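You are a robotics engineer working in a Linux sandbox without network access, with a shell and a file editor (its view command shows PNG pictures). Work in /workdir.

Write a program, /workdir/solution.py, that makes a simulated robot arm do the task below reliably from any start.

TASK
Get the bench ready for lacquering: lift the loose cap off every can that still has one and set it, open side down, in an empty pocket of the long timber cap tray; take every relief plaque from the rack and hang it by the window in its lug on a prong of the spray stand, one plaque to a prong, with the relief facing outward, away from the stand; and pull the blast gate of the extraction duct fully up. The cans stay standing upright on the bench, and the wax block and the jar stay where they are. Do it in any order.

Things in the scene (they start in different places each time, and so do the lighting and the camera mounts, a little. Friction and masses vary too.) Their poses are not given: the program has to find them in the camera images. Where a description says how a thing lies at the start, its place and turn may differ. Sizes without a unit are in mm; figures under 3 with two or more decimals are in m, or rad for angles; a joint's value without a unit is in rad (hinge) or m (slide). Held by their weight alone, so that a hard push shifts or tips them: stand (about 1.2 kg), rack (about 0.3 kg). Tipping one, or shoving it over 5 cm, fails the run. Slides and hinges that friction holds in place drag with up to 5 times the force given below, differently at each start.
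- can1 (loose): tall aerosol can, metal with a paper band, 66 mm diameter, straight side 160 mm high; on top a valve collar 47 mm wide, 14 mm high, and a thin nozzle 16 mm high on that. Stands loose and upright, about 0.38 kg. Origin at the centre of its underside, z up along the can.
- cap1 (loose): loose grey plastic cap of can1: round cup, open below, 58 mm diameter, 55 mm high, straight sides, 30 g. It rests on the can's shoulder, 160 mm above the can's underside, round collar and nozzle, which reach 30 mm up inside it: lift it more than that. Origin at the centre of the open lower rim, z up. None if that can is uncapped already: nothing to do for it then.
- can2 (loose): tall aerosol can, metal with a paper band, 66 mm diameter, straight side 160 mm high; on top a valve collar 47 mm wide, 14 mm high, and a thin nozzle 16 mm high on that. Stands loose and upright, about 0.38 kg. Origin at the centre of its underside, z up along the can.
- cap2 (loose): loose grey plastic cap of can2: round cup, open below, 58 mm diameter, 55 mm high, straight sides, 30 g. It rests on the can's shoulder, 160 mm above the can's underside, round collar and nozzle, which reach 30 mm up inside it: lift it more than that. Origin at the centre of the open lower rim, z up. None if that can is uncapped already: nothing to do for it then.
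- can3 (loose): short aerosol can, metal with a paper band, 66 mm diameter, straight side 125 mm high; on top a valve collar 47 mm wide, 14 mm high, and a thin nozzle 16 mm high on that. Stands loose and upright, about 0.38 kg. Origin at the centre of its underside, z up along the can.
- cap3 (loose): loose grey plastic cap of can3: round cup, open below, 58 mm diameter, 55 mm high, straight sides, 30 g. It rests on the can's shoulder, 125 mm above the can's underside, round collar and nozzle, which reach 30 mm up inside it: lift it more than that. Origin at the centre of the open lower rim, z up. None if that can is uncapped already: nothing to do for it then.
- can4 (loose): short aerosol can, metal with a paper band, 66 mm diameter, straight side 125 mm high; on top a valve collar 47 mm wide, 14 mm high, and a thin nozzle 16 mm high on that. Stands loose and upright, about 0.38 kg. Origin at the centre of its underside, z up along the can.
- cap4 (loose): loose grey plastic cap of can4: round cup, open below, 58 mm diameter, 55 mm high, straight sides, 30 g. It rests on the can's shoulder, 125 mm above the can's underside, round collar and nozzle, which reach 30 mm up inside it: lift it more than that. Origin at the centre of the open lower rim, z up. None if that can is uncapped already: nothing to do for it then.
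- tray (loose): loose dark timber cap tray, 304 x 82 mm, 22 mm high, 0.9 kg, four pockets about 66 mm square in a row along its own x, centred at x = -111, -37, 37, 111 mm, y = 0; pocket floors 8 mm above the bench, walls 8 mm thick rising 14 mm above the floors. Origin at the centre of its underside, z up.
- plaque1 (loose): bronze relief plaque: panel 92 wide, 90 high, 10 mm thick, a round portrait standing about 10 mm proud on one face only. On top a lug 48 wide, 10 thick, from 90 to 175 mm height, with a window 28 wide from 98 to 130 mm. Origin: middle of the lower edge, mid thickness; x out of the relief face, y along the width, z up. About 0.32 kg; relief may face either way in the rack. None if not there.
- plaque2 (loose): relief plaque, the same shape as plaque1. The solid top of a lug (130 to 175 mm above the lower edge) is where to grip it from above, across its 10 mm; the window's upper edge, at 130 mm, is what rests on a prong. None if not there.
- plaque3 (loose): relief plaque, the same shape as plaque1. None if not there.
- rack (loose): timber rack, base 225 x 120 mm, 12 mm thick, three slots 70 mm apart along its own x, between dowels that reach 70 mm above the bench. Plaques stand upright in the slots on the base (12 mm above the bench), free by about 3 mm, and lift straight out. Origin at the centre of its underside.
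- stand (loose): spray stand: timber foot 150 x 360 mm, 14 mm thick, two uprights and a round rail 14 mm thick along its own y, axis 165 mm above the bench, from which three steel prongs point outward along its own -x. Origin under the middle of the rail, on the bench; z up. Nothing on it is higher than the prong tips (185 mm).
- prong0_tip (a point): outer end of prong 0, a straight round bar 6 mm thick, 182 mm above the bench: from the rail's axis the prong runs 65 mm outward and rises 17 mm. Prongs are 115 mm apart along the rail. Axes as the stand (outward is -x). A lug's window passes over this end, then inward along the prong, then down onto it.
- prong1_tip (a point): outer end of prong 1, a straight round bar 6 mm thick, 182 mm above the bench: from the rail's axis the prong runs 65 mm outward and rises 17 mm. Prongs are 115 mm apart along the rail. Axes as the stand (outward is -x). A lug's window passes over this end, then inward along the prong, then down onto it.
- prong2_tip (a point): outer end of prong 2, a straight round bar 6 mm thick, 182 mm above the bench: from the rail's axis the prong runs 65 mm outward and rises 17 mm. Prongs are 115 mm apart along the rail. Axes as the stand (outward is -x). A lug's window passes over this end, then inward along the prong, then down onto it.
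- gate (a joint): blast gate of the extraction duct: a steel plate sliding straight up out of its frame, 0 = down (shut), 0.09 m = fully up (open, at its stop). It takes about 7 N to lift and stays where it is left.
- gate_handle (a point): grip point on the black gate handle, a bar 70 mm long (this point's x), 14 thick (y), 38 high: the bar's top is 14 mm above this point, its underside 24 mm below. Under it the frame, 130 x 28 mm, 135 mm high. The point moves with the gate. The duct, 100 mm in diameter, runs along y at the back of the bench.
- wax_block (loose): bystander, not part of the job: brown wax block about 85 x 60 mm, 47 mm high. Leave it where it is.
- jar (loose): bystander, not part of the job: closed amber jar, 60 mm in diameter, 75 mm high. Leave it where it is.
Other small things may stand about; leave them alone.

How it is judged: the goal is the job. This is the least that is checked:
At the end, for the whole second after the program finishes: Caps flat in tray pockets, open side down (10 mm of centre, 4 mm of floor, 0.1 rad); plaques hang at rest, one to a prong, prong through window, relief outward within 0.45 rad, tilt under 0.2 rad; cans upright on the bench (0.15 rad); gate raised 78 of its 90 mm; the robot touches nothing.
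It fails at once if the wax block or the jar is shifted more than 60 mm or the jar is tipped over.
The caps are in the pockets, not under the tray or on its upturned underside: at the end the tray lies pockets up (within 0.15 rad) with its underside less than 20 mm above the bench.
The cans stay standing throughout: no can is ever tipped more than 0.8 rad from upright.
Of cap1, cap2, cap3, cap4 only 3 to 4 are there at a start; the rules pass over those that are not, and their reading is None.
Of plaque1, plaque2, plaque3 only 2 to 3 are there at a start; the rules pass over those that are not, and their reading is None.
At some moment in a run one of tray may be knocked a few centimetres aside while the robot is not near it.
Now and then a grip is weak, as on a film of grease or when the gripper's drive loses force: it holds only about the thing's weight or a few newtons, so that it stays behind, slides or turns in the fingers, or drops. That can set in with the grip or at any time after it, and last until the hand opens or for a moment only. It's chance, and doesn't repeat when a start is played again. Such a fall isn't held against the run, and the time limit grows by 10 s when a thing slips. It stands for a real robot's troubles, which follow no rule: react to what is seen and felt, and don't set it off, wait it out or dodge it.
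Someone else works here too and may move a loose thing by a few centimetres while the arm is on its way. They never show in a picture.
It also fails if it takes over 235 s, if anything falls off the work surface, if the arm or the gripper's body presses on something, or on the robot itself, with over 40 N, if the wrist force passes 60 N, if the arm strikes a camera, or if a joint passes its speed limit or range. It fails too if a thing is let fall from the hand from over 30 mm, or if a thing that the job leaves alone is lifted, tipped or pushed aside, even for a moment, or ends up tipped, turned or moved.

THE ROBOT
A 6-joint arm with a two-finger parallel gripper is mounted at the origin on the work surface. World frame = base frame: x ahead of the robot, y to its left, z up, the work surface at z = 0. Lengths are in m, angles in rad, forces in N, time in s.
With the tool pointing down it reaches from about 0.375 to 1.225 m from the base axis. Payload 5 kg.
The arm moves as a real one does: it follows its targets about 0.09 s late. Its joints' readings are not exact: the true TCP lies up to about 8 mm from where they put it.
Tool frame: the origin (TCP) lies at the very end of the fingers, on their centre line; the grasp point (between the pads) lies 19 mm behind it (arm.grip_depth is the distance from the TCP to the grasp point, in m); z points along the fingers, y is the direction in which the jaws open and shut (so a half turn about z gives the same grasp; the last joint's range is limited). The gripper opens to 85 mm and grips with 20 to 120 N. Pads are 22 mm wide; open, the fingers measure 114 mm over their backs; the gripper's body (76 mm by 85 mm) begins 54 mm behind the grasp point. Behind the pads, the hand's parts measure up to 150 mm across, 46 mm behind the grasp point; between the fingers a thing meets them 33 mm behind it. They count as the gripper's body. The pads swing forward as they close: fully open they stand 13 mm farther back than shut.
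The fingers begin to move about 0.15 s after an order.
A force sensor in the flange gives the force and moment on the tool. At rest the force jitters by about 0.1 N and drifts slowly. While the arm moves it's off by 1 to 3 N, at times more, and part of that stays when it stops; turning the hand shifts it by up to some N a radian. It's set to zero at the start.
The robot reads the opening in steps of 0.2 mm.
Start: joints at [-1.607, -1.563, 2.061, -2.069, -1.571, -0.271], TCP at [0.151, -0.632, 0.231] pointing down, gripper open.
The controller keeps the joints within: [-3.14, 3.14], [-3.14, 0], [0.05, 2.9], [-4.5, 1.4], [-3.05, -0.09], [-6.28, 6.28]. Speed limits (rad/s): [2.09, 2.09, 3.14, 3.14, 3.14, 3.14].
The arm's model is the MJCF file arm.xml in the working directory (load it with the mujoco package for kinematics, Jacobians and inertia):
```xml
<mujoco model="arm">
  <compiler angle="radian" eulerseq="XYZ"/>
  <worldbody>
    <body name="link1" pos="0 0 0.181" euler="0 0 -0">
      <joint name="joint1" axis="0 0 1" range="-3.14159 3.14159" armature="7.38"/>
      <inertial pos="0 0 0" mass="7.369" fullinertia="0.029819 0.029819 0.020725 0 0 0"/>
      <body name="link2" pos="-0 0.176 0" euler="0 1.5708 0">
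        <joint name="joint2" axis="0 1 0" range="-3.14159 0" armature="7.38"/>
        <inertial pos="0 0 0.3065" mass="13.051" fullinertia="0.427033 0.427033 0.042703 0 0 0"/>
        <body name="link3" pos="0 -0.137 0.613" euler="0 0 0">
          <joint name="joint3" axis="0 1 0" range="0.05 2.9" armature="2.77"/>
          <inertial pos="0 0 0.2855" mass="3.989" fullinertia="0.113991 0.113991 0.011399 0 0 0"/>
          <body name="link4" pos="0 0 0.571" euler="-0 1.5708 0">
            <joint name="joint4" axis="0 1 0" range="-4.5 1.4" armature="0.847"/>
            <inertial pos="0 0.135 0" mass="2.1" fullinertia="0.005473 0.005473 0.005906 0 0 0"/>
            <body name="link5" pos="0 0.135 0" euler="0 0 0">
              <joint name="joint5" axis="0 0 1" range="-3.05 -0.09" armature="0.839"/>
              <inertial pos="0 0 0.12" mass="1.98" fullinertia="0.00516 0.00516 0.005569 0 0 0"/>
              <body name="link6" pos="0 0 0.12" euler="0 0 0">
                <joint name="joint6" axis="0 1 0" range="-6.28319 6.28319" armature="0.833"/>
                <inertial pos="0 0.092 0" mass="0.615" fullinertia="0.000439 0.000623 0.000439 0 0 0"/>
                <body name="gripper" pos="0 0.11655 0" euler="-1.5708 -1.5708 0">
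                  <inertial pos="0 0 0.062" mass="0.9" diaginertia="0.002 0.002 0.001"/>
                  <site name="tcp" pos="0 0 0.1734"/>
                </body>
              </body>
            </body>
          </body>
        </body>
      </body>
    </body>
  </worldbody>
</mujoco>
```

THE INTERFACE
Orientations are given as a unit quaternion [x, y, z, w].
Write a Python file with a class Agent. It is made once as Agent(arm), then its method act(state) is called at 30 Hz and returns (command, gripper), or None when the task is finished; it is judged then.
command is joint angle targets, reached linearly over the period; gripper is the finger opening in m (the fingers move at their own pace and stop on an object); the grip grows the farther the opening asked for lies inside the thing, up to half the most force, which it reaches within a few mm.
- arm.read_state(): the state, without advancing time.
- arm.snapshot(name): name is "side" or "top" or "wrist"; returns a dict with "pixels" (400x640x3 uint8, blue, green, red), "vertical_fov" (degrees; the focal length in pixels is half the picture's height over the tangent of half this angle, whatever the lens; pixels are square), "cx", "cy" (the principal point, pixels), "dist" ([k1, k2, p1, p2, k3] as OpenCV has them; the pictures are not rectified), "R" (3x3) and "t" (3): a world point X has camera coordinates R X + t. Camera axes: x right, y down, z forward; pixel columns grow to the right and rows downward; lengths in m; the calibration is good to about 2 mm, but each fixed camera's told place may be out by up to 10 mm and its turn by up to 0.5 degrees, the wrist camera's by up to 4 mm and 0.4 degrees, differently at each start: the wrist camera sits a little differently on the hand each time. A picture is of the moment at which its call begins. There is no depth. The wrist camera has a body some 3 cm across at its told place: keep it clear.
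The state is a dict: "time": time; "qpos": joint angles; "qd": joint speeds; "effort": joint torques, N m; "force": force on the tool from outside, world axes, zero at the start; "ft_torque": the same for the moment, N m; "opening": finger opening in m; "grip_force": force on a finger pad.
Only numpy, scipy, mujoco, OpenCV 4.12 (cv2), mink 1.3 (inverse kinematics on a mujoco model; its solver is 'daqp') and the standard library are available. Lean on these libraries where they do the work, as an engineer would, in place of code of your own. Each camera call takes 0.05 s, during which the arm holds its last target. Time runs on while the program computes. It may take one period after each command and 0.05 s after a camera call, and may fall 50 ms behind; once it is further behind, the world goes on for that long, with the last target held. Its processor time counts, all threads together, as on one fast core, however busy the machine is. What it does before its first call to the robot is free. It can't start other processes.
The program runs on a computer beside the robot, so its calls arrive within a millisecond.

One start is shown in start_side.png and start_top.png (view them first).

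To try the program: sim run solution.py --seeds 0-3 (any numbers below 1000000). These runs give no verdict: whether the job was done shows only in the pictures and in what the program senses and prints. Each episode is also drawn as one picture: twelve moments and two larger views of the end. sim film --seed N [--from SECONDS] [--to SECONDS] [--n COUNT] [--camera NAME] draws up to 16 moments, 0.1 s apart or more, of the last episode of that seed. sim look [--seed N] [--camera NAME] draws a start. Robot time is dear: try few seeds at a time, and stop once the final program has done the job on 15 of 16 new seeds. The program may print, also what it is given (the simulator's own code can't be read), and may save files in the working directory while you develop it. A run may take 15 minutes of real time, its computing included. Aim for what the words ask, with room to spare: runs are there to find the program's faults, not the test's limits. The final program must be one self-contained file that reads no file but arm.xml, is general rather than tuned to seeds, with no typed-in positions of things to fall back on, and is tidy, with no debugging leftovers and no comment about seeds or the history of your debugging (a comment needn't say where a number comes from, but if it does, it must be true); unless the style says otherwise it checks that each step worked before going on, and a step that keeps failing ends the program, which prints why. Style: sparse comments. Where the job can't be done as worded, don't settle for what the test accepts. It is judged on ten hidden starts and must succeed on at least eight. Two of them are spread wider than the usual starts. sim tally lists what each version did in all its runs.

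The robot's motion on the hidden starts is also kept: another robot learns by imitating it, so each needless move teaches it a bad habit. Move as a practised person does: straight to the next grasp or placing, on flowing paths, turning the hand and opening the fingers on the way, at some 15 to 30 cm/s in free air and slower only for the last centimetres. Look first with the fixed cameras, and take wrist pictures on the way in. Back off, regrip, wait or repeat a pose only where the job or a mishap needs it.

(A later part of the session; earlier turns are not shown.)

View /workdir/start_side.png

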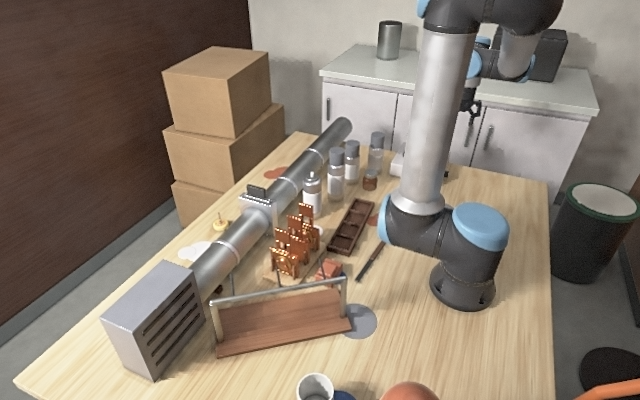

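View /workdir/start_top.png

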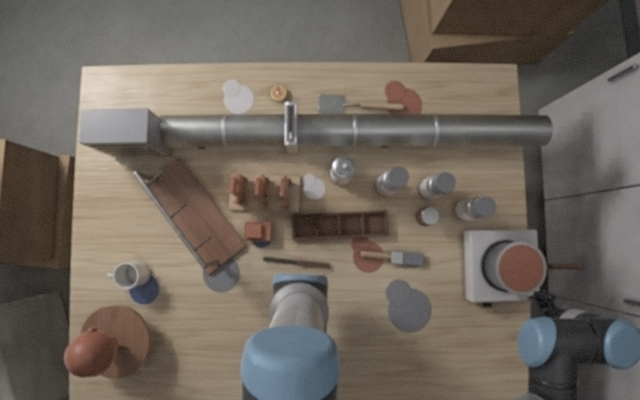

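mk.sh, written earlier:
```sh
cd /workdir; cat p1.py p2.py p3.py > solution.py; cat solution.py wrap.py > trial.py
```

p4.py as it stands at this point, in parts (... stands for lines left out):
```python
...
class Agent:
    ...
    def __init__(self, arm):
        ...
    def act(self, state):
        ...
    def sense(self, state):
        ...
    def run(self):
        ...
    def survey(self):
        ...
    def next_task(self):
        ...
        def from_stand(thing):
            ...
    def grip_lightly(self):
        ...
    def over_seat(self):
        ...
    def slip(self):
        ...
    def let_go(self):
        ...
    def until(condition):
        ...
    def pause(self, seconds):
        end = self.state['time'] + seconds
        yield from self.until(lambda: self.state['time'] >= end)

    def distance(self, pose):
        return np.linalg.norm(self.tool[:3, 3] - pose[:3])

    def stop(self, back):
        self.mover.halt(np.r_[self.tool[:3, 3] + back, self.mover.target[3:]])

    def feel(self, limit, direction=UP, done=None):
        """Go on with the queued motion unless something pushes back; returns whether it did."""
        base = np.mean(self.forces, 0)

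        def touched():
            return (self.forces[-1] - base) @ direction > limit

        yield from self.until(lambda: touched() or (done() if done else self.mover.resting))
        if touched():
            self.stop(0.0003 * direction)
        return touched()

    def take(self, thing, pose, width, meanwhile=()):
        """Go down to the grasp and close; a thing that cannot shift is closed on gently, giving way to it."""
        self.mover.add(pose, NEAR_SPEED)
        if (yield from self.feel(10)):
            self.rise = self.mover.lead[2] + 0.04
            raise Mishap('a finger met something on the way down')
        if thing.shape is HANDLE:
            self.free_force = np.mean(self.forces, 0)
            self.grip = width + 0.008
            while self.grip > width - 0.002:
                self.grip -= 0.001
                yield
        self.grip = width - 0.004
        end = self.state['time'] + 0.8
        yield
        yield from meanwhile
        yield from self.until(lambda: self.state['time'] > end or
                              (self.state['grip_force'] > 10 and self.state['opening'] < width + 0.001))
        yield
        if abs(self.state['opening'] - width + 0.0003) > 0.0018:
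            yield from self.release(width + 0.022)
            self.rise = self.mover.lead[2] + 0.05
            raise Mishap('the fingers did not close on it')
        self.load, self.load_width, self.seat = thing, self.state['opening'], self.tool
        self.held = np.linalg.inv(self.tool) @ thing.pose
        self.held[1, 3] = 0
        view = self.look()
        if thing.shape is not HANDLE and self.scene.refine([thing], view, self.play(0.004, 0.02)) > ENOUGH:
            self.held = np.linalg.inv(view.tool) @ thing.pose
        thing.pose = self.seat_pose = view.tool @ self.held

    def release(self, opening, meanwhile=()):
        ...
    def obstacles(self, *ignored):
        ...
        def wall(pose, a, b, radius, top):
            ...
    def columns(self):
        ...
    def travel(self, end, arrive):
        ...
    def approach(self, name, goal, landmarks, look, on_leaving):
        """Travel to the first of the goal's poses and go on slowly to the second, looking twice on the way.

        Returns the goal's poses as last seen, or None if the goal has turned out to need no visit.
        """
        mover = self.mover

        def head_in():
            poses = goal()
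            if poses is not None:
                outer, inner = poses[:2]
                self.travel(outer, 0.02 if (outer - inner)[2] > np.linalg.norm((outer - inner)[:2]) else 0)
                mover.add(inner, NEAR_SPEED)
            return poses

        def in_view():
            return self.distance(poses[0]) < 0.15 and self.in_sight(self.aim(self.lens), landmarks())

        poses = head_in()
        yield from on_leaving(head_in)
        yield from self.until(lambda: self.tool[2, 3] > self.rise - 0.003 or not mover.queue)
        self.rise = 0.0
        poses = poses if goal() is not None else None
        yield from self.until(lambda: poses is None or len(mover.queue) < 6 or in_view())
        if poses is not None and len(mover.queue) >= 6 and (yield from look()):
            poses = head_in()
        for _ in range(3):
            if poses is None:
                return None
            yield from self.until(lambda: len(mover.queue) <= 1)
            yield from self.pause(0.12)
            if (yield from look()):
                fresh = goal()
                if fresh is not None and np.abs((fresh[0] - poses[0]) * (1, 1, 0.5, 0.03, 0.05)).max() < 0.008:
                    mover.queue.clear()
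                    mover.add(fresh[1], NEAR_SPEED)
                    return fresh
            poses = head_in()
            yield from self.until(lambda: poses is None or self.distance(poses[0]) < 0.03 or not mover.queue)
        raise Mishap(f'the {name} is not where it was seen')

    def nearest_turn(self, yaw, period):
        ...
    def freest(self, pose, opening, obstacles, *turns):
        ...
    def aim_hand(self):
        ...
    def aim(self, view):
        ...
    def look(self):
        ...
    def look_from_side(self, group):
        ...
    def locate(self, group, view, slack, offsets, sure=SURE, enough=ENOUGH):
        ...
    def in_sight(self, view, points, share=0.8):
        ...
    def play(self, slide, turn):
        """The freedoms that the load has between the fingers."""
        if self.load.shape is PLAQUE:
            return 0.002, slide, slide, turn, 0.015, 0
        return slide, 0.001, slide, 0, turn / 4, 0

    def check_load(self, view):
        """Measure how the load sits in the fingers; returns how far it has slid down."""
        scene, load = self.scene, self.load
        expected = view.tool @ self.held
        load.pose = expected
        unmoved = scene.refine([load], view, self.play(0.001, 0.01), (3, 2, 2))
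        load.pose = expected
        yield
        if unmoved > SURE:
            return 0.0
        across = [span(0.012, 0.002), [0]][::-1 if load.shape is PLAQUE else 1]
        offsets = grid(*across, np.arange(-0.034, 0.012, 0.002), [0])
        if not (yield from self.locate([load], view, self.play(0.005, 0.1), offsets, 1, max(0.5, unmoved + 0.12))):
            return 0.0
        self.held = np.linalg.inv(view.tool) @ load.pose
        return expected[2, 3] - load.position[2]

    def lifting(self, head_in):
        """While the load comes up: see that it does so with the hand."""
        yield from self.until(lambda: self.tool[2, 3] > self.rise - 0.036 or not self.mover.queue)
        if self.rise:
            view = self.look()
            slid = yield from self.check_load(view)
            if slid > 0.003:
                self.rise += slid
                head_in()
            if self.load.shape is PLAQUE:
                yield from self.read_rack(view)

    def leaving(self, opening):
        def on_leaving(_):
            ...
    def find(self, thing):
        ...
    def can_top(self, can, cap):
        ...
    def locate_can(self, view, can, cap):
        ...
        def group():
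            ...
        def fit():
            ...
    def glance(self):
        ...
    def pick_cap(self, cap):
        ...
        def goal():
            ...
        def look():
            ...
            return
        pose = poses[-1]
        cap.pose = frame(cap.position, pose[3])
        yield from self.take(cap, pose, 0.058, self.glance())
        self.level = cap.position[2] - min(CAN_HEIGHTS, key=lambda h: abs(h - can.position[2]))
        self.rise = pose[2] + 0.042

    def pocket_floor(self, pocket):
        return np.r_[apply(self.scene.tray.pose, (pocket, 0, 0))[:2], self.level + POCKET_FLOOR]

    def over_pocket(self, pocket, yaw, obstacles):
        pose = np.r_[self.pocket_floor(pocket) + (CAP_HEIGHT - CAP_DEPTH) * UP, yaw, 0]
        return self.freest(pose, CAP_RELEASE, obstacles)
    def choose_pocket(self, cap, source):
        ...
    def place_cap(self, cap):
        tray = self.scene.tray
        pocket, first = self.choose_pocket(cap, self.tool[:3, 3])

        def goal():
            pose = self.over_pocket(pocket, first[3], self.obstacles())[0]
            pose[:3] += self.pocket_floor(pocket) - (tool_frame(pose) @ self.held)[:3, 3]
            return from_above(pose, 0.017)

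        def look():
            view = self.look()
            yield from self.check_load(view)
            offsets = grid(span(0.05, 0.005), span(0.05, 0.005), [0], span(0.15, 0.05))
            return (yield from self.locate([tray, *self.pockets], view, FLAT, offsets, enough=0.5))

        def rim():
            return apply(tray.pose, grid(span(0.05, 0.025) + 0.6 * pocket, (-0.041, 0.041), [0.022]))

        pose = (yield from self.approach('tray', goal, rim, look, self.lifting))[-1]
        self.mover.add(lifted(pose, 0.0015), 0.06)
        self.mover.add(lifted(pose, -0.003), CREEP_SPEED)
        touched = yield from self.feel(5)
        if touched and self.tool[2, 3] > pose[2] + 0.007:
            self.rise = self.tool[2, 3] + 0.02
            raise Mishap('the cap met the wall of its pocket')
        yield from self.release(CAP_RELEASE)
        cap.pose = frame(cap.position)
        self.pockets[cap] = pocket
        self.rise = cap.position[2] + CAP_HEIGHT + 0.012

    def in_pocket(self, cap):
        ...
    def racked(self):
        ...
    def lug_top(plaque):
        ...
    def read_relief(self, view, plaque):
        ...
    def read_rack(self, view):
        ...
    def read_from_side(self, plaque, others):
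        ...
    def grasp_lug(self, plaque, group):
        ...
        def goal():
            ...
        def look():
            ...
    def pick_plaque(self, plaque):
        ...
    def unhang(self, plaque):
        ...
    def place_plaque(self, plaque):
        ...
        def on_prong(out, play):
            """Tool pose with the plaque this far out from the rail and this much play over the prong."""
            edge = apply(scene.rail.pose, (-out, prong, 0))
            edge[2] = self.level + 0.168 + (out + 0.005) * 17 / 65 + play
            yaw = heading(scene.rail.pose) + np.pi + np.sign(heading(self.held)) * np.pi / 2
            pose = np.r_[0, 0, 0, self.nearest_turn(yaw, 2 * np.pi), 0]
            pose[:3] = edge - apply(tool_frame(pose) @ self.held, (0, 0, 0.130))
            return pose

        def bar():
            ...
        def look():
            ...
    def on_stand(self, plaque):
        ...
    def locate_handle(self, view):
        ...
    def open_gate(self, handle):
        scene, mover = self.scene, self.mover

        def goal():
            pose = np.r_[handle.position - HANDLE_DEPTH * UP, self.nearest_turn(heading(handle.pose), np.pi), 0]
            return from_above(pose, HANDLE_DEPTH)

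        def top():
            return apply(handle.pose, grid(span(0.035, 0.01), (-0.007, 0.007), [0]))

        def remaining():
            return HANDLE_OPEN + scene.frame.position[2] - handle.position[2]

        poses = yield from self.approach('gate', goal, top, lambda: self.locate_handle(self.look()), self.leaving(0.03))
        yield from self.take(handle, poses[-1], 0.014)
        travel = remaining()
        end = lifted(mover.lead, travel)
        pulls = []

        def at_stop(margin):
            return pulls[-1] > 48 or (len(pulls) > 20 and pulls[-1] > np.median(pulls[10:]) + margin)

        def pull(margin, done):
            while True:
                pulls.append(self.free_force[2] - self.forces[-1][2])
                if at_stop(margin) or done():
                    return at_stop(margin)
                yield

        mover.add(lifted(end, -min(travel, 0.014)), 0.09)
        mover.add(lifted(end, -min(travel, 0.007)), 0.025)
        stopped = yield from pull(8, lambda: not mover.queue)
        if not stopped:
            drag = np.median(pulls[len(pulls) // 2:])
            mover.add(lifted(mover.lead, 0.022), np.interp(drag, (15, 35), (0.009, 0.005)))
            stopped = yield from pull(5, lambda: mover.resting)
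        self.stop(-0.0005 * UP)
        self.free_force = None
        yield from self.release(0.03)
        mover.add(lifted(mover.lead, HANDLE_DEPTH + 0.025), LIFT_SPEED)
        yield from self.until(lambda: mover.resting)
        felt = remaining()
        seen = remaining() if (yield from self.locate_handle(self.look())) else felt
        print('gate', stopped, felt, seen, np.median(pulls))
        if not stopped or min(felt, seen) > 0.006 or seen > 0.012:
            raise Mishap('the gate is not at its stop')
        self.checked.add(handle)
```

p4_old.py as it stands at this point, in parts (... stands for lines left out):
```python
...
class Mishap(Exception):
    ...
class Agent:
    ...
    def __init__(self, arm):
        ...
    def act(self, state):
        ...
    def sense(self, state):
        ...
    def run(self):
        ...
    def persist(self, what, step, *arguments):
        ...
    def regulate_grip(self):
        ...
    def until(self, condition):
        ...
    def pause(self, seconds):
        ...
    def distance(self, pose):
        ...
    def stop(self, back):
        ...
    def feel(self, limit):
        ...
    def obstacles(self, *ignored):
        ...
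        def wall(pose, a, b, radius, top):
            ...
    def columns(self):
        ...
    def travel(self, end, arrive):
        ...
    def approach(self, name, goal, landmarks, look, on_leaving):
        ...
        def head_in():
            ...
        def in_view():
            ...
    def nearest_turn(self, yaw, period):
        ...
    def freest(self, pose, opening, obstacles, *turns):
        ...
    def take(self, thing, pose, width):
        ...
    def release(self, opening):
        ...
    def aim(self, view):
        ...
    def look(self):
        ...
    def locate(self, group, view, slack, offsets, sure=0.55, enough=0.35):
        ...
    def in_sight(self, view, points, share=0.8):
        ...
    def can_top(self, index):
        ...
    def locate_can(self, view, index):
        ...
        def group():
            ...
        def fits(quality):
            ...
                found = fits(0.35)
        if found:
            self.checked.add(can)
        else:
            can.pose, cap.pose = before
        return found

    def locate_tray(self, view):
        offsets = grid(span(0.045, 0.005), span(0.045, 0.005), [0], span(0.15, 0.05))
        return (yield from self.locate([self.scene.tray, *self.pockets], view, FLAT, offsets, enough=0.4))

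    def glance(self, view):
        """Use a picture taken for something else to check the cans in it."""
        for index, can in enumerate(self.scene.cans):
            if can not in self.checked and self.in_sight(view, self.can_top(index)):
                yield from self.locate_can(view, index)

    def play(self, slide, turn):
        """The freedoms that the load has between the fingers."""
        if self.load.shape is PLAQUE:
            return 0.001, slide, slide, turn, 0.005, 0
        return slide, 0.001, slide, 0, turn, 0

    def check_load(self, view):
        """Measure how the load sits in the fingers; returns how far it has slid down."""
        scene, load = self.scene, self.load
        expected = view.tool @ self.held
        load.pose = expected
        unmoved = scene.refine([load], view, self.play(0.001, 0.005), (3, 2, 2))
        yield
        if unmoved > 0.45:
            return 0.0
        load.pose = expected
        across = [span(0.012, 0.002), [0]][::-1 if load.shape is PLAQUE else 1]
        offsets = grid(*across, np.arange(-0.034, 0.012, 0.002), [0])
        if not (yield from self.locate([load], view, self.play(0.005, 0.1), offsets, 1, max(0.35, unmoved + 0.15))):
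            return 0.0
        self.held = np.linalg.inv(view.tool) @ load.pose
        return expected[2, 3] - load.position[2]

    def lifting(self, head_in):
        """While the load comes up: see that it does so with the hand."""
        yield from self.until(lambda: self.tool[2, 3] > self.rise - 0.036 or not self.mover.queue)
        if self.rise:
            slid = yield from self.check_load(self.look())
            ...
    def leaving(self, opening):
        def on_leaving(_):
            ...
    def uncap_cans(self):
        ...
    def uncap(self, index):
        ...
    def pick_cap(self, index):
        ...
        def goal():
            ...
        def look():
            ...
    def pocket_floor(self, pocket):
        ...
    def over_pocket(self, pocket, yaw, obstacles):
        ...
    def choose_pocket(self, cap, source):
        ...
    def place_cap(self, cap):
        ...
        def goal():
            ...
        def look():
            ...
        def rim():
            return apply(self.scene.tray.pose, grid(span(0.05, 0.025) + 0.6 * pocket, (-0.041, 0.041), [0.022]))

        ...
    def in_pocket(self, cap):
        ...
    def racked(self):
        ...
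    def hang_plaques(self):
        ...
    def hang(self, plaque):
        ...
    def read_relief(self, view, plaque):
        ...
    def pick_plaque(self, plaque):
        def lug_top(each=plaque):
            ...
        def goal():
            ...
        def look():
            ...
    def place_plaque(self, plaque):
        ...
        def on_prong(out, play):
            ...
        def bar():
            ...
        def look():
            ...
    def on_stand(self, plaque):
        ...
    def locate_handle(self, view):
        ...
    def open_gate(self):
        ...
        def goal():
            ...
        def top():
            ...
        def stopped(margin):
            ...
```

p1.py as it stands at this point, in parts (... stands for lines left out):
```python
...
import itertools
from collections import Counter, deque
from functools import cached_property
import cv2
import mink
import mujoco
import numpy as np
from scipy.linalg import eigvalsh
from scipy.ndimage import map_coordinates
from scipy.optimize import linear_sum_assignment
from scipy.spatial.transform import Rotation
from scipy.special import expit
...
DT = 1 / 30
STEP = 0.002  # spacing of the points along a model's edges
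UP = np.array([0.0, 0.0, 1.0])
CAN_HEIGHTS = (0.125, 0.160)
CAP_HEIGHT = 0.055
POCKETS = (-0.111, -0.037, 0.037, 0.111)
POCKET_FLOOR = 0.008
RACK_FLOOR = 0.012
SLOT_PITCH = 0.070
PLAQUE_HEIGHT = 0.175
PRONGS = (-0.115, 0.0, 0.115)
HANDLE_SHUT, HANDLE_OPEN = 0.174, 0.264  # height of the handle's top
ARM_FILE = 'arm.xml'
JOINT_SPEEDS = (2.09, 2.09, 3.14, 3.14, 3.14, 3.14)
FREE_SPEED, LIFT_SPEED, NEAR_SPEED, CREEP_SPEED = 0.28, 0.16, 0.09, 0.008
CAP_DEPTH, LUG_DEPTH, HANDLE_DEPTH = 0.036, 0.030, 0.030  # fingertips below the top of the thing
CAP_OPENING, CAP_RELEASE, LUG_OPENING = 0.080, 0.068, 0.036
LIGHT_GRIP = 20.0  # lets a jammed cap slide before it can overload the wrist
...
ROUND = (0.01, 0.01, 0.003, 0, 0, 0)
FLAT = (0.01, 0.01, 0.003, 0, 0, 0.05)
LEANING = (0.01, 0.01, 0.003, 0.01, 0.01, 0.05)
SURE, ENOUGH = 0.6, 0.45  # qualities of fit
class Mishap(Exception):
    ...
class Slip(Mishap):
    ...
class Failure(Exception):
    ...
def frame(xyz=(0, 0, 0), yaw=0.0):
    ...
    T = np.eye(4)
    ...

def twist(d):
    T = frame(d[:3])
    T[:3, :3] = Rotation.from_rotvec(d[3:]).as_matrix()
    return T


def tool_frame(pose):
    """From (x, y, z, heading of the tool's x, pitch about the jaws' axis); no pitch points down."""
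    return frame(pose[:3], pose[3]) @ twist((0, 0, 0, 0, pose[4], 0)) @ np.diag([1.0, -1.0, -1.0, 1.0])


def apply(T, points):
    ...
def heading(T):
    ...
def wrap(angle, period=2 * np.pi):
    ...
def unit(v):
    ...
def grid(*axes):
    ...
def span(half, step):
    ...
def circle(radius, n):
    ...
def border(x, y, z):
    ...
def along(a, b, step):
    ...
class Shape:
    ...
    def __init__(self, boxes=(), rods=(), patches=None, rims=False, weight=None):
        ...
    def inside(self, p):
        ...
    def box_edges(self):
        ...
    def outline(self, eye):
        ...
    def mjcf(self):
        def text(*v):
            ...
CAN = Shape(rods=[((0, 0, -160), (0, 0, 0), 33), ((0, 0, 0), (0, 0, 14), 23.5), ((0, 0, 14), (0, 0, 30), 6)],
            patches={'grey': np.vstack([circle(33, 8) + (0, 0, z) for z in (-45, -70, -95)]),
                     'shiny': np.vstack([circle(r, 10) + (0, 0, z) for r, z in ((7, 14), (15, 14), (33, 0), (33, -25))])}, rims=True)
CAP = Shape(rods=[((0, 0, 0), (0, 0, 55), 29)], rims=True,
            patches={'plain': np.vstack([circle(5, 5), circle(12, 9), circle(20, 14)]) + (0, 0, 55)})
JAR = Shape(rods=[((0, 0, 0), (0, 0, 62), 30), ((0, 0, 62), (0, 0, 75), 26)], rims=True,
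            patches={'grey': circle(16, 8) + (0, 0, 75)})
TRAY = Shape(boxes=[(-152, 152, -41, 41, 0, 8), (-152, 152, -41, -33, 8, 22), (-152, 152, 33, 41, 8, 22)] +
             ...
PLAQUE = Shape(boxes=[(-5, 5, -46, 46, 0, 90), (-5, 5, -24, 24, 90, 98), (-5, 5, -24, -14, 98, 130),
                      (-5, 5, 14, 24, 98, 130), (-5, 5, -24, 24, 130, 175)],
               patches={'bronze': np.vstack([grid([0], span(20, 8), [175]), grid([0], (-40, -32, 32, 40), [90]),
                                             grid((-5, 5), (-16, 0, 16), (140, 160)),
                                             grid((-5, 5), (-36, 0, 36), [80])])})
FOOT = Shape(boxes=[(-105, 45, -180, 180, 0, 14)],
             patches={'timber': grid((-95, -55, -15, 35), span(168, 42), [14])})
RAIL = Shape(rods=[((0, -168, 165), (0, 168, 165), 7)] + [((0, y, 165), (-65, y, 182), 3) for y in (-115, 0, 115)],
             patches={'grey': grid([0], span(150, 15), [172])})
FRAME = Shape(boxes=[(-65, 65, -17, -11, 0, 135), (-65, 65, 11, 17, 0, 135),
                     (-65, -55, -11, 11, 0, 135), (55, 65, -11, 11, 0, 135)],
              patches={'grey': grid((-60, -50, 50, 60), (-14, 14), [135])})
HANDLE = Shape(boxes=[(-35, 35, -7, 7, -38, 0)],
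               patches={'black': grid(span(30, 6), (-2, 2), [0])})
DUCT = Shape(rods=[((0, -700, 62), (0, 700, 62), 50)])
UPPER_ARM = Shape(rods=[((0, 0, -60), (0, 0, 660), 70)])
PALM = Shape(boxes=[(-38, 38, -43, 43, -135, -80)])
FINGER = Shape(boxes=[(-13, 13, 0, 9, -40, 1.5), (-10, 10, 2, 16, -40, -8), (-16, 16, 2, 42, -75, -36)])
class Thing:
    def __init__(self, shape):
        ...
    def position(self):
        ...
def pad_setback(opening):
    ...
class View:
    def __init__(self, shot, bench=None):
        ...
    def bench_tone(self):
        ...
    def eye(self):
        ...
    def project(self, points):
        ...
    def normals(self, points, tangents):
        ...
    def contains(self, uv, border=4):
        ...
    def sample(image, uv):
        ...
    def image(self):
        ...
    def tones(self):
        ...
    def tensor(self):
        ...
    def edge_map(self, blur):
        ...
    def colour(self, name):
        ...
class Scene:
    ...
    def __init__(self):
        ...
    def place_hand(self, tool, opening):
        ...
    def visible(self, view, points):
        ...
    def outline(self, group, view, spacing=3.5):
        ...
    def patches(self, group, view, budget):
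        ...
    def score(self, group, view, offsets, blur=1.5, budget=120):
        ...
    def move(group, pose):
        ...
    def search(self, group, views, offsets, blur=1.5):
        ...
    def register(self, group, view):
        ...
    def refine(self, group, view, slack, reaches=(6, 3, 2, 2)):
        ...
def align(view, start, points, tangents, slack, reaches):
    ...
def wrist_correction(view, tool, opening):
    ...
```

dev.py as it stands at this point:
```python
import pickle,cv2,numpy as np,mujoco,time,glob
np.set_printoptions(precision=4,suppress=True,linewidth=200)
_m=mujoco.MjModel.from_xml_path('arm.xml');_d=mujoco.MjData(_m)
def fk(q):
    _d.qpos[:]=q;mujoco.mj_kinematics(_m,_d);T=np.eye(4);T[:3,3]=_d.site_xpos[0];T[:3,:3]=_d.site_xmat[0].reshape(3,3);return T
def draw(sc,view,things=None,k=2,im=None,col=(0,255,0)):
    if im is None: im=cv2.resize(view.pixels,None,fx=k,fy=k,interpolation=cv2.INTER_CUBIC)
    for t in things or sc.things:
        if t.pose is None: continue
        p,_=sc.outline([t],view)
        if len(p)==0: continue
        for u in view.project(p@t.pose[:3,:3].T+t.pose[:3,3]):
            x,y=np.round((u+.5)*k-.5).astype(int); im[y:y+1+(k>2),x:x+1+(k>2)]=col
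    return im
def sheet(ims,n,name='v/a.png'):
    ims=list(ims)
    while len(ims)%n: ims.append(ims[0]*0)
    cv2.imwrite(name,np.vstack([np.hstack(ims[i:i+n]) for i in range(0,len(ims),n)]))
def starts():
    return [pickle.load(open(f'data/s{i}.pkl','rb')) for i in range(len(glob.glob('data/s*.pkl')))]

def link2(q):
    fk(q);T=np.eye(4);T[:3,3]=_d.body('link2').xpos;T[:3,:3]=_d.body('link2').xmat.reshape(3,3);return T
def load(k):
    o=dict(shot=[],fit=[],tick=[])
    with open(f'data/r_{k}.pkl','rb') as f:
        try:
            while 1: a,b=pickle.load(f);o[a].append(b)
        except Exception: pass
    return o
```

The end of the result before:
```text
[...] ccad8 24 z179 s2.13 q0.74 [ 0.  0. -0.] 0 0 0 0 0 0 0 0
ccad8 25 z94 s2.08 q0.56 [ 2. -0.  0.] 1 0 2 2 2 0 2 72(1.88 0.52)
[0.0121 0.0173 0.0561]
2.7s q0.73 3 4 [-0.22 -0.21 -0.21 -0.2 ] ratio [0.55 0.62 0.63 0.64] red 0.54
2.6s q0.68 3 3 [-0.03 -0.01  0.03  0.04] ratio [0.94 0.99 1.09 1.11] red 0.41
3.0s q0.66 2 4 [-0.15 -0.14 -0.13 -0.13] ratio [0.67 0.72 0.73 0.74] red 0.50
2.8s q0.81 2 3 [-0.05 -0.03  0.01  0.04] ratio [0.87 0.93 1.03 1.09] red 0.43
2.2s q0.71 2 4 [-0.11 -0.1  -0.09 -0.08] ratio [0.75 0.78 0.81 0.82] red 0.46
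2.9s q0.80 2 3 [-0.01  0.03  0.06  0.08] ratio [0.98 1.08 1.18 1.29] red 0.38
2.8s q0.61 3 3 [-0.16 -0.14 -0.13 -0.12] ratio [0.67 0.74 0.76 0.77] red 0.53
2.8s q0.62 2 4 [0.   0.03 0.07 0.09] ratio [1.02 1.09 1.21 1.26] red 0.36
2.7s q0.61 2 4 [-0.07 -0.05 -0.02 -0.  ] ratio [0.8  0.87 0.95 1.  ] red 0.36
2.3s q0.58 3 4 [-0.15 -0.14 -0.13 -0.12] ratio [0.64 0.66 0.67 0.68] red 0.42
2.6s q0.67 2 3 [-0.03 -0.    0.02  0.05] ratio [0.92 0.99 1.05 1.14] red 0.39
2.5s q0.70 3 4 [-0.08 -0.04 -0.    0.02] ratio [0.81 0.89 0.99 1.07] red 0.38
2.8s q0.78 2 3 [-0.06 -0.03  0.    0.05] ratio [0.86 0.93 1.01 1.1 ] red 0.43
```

```bash
cd /workdir && python - <<'E'
from dev import *
for k in ('cf730','c2cd0','ccad8'):
  o=load(k);T=o['tick'];print(k)
  for i,x in enumerate(T):
    s=x['st'];b=np.median([y['st']['force'] for y in T[max(0,i-30):i+1]],0)
    if np.linalg.norm(s['force']-b)>11 and 'open_gate' not in x['where']: print('%.2f'%s['time'],(fk(s['qpos'])[:3,3]*1000).round(1),s['force'].round(0),'o%.1f/%.1f g%.0f'%(s['opening']*1000,x['grip']*1000,s['grip_force']),x['where'][-2:])
E
python show.py cf730 t 7.9 8.5
```

View /workdir/pics/film_26_7.png

```text
cf730
8.16 [ 446.7 -242.7   39.4] [-12.   2.  42.] o57.6/57.4 g27 ['lifting', 'check_load']
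8.24 [ 448.7 -244.5   37.8] [ 2.  9. 63.] o57.6/57.4 g44 ['check_load', 'locate']
8.28 [ 448.8 -244.5   38.6] [ 5. -4. 12.] o57.6/57.4 g34 ['check_load', 'locate']
15.12 [432.7   2.1  33.6] [ 4.  2. 15.] o57.6/57.2 g17 ['check_load', 'locate']
16.96 [432.5   4.1  32.7] [-2.  9. 29.] o57.6/57.1 g24 ['lifting', 'check_load']
17.04 [433.8   3.8  30.1] [-0. 10. 34.] o57.6/57.1 g27 ['check_load', 'locate']
18.36 [432.4   4.   30.5] [-8.  8. 34.] o57.6/57.4 g28 ['lifting', 'check_load']
18.44 [433.6   3.9  28.1] [-0.  8. 23.] o57.6/57.4 g18 ['check_load', 'locate']
c2cd0
8.82 [ 329.6 -340.    27.5] [-1.  3. 11.] o57.6/68.0 g21 ['release', 'until']
8.86 [ 329.6 -340.2   27.4] [-1.  3. 13.] o57.6/68.0 g21 ['release', 'until']
16.09 [ 351.3 -269.5   27.4] [-2.  4. 14.] o57.8/68.0 g21 ['release', 'until']
16.12 [ 351.4 -269.7   27.4] [-2.  4. 16.] o57.8/68.0 g21 ['release', 'until']
21.99 [ 373.3 -198.5   26.8] [-3.  4. 16.] o57.8/68.0 g21 ['release', 'until']
22.02 [ 373.5 -198.7   26.7] [-3.  6. 21.] o57.8/68.0 g21 ['release', 'until']
28.94 [ 395.6 -127.4   27.1] [-3.  3. 16.] o57.3/68.0 g20 ['release', 'until']
ccad8
7.97 [ 437.6 -276.6   27.6] [-2.  1. 12.] o57.8/68.0 g21 ['release', 'until']
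15.30 [ 384.4 -187.2   27.8] [-2.  0. 11.] o58.0/68.0 g21 ['release', 'until']
21.72 [ 383.8 -113.7   27.4] [-3.  1. 14.] o58.0/68.0 g22 ['release', 'until']
27.90 [383.3 -37.8  27. ] [-3. -1. 12.] o58.2/68.0 g21 ['release', 'until']
27.93 [383.5 -37.9  26.9] [-4.  0. 18.] o58.2/68.0 g21 ['release', 'until']
7.92 [ 446.6 -242.2   54.8] -1.73 tz46.1 F [ 1.6 -1.3  0.2] o57.6/57.3 g19.6 cpu0 2 place_cap>feel>until
7.96 [ 446.6 -242.2   52.1] -1.73 tz44.0 F [ 1.1 -1.3  0.1] o57.6/57.3 g19.6 cpu0 2 place_cap>feel>until
7.99 [ 446.5 -242.2   49.6] -1.73 tz42.0 F [ 0.6 -0.7 -0.6] o57.6/57.3 g19.6 cpu0 2 place_cap>feel>until
8.03 [ 446.5 -242.2   47.3] -1.73 tz40.0 F [ 0.7 -1.1 -0.4] o57.6/57.3 g19.6 cpu0 2 place_cap>feel>until
8.06 [ 446.4 -242.2   45.1] -1.73 tz38.0 F [ 0.9 -1.2 -0.7] o57.6/57.3 g19.6 cpu0 2 place_cap>feel>until
8.09 [ 446.4 -242.2   43.1] -1.73 tz36.0 F [ 0.9 -1.4  0.3] o57.6/57.3 g19.6 cpu0 1 place_cap>feel>until
8.12 [ 446.4 -242.2   41. ] -1.73 tz34.2 F [ 0.4 -1.3  0.5] o57.6/57.3 g19.6 cpu0 1 place_cap>feel>until
8.16 [ 446.7 -242.7   39.4] -1.73 tz39.8 F [-11.7   1.9  41.6] o57.6/57.4 g27.1 cpu57 44 approach>lifting>check_load
8.24 [ 448.7 -244.5   37.8] -1.73 tz40.3 F [ 1.7  8.7 62.6] o57.6/57.4 g44.3 cpu13 44 lifting>check_load>locate
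8.28 [ 448.8 -244.5   38.6] -1.73 tz41.4 F [ 4.6 -4.3 11.7] o57.6/57.4 g33.8 cpu28 44 lifting>check_load>locate
8.31 [ 447.9 -243.8   39.2] -1.73 tz43.6 F [ 0.7 -1.3 -0.7] o57.6/57.5 g31.2 cpu10 42 lifting>check_load>locate
8.34 [ 447.2 -243.1   39.9] -1.73 tz47.0 F [-0.  -0.3 -0.8] o57.6/57.5 g31.2 cpu7 42 lifting>check_load>locate
8.38 [ 446.8 -242.8   41.2] -1.73 tz51.6 F [ 0.2 -0.8 -1.3] o57.6/57.5 g31.2 cpu4 41 place_cap>approach>until
8.41 [ 446.6 -242.6   43.2] -1.73 tz57.6 F [ 0.6 -0.3 -2.1] o57.6/57.5 g30.9 cpu0 41 place_cap>approach>until
8.44 [ 446.5 -242.5   46.1] -1.73 tz64.7 F [ 0.8 -0.6 -2.2] o57.6/57.5 g30.1 cpu0 40 place_cap>approach>until
8.47 [ 446.4 -242.4   50.1] -1.73 tz72.6 F [ 0.6  0.4 -1.9] o57.6/57.6 g29.4 cpu1 39 place_cap>approach>until
```

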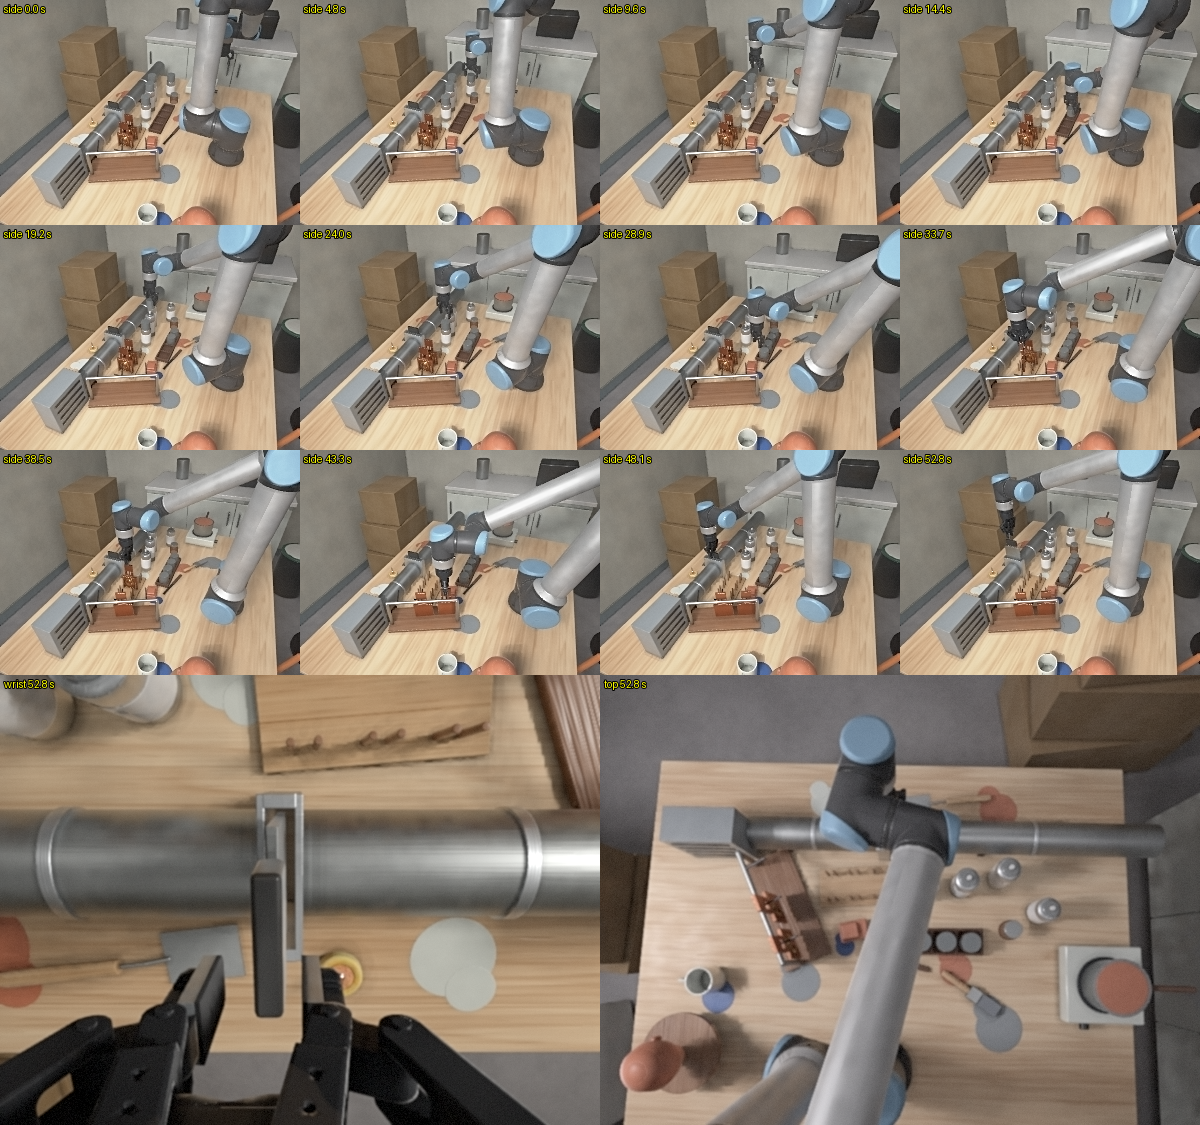

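```bash
cd /workdir && python - <<'E'
s=open('p4.py').read()
def rep(a,b):
    global s
    assert s.count(a)==1,(s.count(a),a)
    s=s.replace(a,b)
rep("""    def stop(self, back):
        self.mover.halt(np.r_[self.tool[:3, 3] + back, self.mover.target[3:]])
""","""    def stop(self):
        \"\"\"Halt a little short of where the hand is, to take back its lag.\"\"\"
        here, target = self.tool[:3, 3], self.mover.target
        self.mover.halt(np.r_[here - 0.5 * (target[:3] - here), target[3:]])
""")
rep("""        if touched():
            self.stop(0.0003 * direction)
        return touched()
""","""        if not touched():
            return False
        self.stop()
        yield
        return True
""")
rep("self.stop(-0.0005 * UP)","self.stop()")
rep("""            return self.distance(poses[0]) < 0.15 and self.in_sight(self.aim(self.lens), landmarks())
""","""            distance = self.distance(poses[0])
            return distance < 0.1 or (distance < 0.16 and self.in_sight(self.aim(self.lens), landmarks()))
""")
rep("""            if (yield from look()):
                fresh = goal()
                if fresh is not None and np.abs((fresh[0] - poses[0]) * (1, 1, 0.5, 0.03, 0.05)).max() < 0.008:
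                    mover.queue.clear()
                    mover.add(fresh[1], NEAR_SPEED)
                    return fresh
            poses""","""            if (yield from look()):
                fresh = goal()
                if fresh is not None and np.abs((fresh[0] - poses[0]) * (1, 1, 0.5, 0.03, 0.05)).max() < 0.008:
                    mover.queue.clear()
                    mover.add(fresh[1], NEAR_SPEED)
                    return fresh
            elif attempt:
                self.travel(lifted(poses[0], 0.05 * attempt), 0)
                yield from self.until(lambda: mover.resting)
                yield from look()
            poses""")
rep("for _ in range(3):\n            if poses is None","for attempt in range(4):\n            if poses is None")
a=s.index("        across = [span");b=s.index("    def lifting(")
s=s[:a]+"""        across = [span(0.006, 0.002), [0]][::-1 if load.shape is PLAQUE else 1]
        offsets, options = grid(*across, np.arange(-0.034, 0.016, 0.002), [0]), []
        for angle in (0, -0.15, 0.15, -0.3, 0.3):
            load.pose = view.tool @ PADS @ twist((0, 0, 0, 0, angle, 0)) @ np.linalg.inv(PADS) @ self.held
            scene.search([load], [view], offsets)
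            options.append((scene.refine([load], view, self.play(0.004, 0.08), (4, 2, 2)), load.pose))
            load.pose = expected
            yield
            if options[0][0] > SURE or unmoved > 0.5:
                break
        quality, pose = max(options, key=lambda option: option[0])
        if quality < max(0.5, unmoved + 0.12):
            return 0.0
        load.pose, self.held = pose, np.linalg.inv(view.tool) @ pose
        return expected[2, 3] - pose[2, 3]

    def righting(self):
        \"\"\"The pitch that holds the load upright.\"\"\"
        pitch = -np.arctan2(self.held[0, 2], -self.held[2, 2])
        return pitch if abs(pitch) > 0.04 else 0.0

"""+s[b:]
rep("return slide, 0.001, slide, 0, turn / 4, 0","return slide, 0.001, slide, 0, turn, 0")
rep("self.play(0.004, 0.02)) > ENOUGH","self.play(0.004, 0.01)) > ENOUGH")
rep("""        tray = self.scene.tray
        pocket, first = self.choose_pocket(cap, self.tool[:3, 3])
""","""        pocket, first = self.choose_pocket(cap, self.seat[:3, 3])
""")
rep("""            pose[:3] += self.pocket_floor(pocket) -""","""            pose[4] = self.righting()
            pose[:3] += self.pocket_floor(pocket) -""")
rep("""            offsets = grid(span(0.05, 0.005), span(0.05, 0.005), [0], span(0.15, 0.05))
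            return (yield from self.locate([tray, *self.pockets], view, FLAT, offsets, enough=0.5))
""","""            return (yield from self.locate_tray(view))
""")
rep("return apply(tray.pose, grid(span(0.05","return apply(self.scene.tray.pose, grid(span(0.05")
rep("lifted(pose, 0.0015), 0.06)","lifted(pose, 0.0015), 0.05)")
rep("""        cap.pose = frame(cap.position)
        self.pockets""","""        cap.pose = frame(self.pocket_floor(pocket))
        self.pockets""")
rep("""    def pocket_floor(""","""    def locate_tray(self, view):
        \"\"\"Its walls look alike, so a fit is tried again one wall's thickness and one pocket along.\"\"\"
        scene, tray = self.scene, self.scene.tray
        group = [tray, *self.pockets]
        tray.pose = start = frame((*tray.position[:2], self.level), heading(tray.pose))
        options = []

        def fit(pose):
            scene.move(group, pose)
            score = scene.search(group, [view], grid(span(0.012, 0.002), span(0.012, 0.002), [0], span(0.04, 0.04)))
            pose = tray.pose
            yield
            for shift in (0, -0.008, 0.008):
                scene.move(group, pose @ frame((shift, 0, 0)))
                quality = scene.refine(group, view, (0.01, 0.01, 0.0015, 0, 0, 0.05), (3, 2, 2))
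                options.append((score + quality, (quality, tray.pose)))
                if quality > 0.72:
                    break
            yield

        yield from fit(start)
        if best_of(options)[0] < 0.58:
            scene.move(group, start)
            scene.search(group, [view], grid(span(0.05, 0.005), span(0.05, 0.005), [0], span(0.2, 0.1)), 2.5)
            yield
            for pose in [tray.pose @ frame((shift, 0, 0)) for shift in (0, -0.074, 0.074)]:
                if np.linalg.norm((pose - start)[:2, 3]) < 0.075:
                    yield from fit(pose)
        quality, pose = best_of(options)
        scene.move(group, pose if quality > 0.5 else start)
        return quality > 0.5

    def pocket_floor(""")
rep("pose = np.r_[0, 0, 0, self.nearest_turn(yaw, 2 * np.pi), 0]","pose = np.r_[0, 0, 0, self.nearest_turn(yaw, 2 * np.pi), self.righting()]")
open('p4.py','w').write(s)
s=open('p1.py').read()
rep("""def tool_frame(""","""PADS = frame((0, 0, -0.019))  # the grasp point in the tool frame


def tool_frame(""")
open('p1.py','w').write(s)
E
cat > drop.py <<'E'

# ---- dev: let things go in transit, picture them, and carry on
_B2=Agent
import random as _r
class Agent(_B2):
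    dropped=set();when=None;rng=_r.Random(); gone=set()
    def act(s,st):
        r=super().act(st)
        if r and s.load and s.load.shape is not HANDLE and s.load not in s.dropped and not s.over_seat():
            if s.when is None: s.when=st['time']+s.rng.uniform(0,1.1 if s.load.shape is CAP else 1.8)
            if st['time']>s.when:
                s.dropped.add(s.load);s.when=None;s.open_until=st['time']+.3;s.w=s.load_width+.004;print('DROP',s.tool[:3,3].round(3))
        if r and st['time']<getattr(s,'open_until',0): return r[0],s.w
        return r
E
cat > drop2.py <<'E'
    def find(s,thing):
        pose=np.r_[thing.position[:2],0.33,s.mover.lead[3],0];s.grip=.085
        s.travel(pose,0)
        yield from s.until(lambda:s.mover.resting)
        yield from s.pause(.6)
        v=s.look();s.arm.snapshot('side')
        s.put('fallen',dict(shot=s.ids[id(v.pixels)],i=s.scene.things.index(thing),poses=[t.pose for t in s.scene.things],ext=v.extrinsic,bench=v.bench,level=s.level))
        s.strays.remove(thing);thing.pose=None
        if thing.shape is CAP: s.checked.add(s.scene.cans[s.scene.caps.index(thing)])
    def open_gate(s,h):
        s.checked.add(h);yield
E
sed -i "s/o=dict(shot=\[\],fit=\[\],tick=\[\])/o=dict(shot=[],fit=[],tick=[],fallen=[])/" dev.py
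sh mk.sh; cat trial.py drop.py drop2.py > drops.py; sim run drops.py --seeds 4-7
```

```text
seed 4: stopped at 26.25 s: the force at the wrist passed 60 N (26.25 s, 0.8 s of it while the program computed)
  peaks (forces smoothed over 0.04 s; joint_speed as a share of its limit): {'wrist_N': 62.3, 'joint_speed': 0.31}
  printed:
    log 2cd0
      5.70 DROP [ 0.353 -0.35   0.135]
      6.25 Trying to set a cap in the tray: it slipped from the fingers
     12.45 DROP [ 0.415 -0.292  0.223]
     12.95 Trying to set a cap in the tray: it slipped from the fingers
     18.60 DROP [ 0.357 -0.27   0.112]
     19.15 Trying to set a cap in the tray: it slipped from the fingers
     25.92 DROP [ 0.396 -0.126  0.085]
seed 5: stopped at 13.26 s: the force at the wrist passed 60 N (13.26 s, 0.78 s of it while the program computed)
  peaks (forces smoothed over 0.04 s; joint_speed as a share of its limit): {'wrist_N': 64.22, 'joint_speed': 0.32}
  printed:
    log d33b
      5.73 DROP [ 0.454 -0.374  0.159]
      6.25 Trying to set a cap in the tray: it slipped from the fingers
     12.73 DROP [ 0.425 -0.297  0.085]
seed 6: ran (41.28 s, 1.57 s of it while the program computed)
  peaks (forces smoothed over 0.04 s; joint_speed as a share of its limit): {'wrist_N': 8.72, 'joint_speed': 0.57}; upsets: ['tray knocked at 7.4 s']
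  printed:
    log f730
      6.17 DROP [ 0.441 -0.253  0.155]
      6.69 Trying to set a cap in the tray: it slipped from the fingers
     11.99 DROP [ 0.527 -0.259  0.191]
     12.51 Trying to set a cap in the tray: it slipped from the fingers
     17.79 DROP [ 0.523 -0.155  0.197]
     18.29 Trying to set a cap in the tray: it slipped from the fingers
     25.94 DROP [0.466 0.283 0.21 ]
     31.82 DROP [0.421 0.15  0.23 ]
     32.34 Trying to hang a plaque: it slipped from the fingers
     37.83 DROP [0.527 0.041 0.242]
     38.34 Trying to hang a plaque: it slipped from the fingers
     39.98 Done
    relief {0: ['w-1.0', 's-1.5', 's-1.5'], 1: ['w2.2', 'w3.8', 's1.7'], 2: ['w3.3', 'w2.2', 'w0.6', 's0.8']}
seed 7: stopped at 19.96 s: the force at the wrist passed 60 N (19.96 s, 1.02 s of it while the program computed)
  peaks (forces smoothed over 0.04 s; joint_speed as a share of its limit): {'wrist_N': 65.48, 'joint_speed': 0.27}; upsets: ['tray knocked at 11.4 s']
  printed:
    log cad8
      6.12 DROP [ 0.438 -0.279  0.089]
      6.65 Trying to set a cap in the tray: the cap met the wall of its pocket
     13.15 DROP [ 0.516 -0.28   0.268]
     13.68 Trying to set a cap in the tray: it slipped from the fingers
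     19.40 DROP [ 0.407 -0.194  0.096]
     19.92 Trying to set a cap in the tray: it slipped from the fingers
seed 4 drawn, picture: /workdir/pics/film_30_4.png
seed 5 drawn, picture: /workdir/pics/film_30_5.png
seed 6 drawn, picture: /workdir/pics/film_30_6.png
seed 7 drawn, picture: /workdir/pics/film_30_7.png
4 run
```

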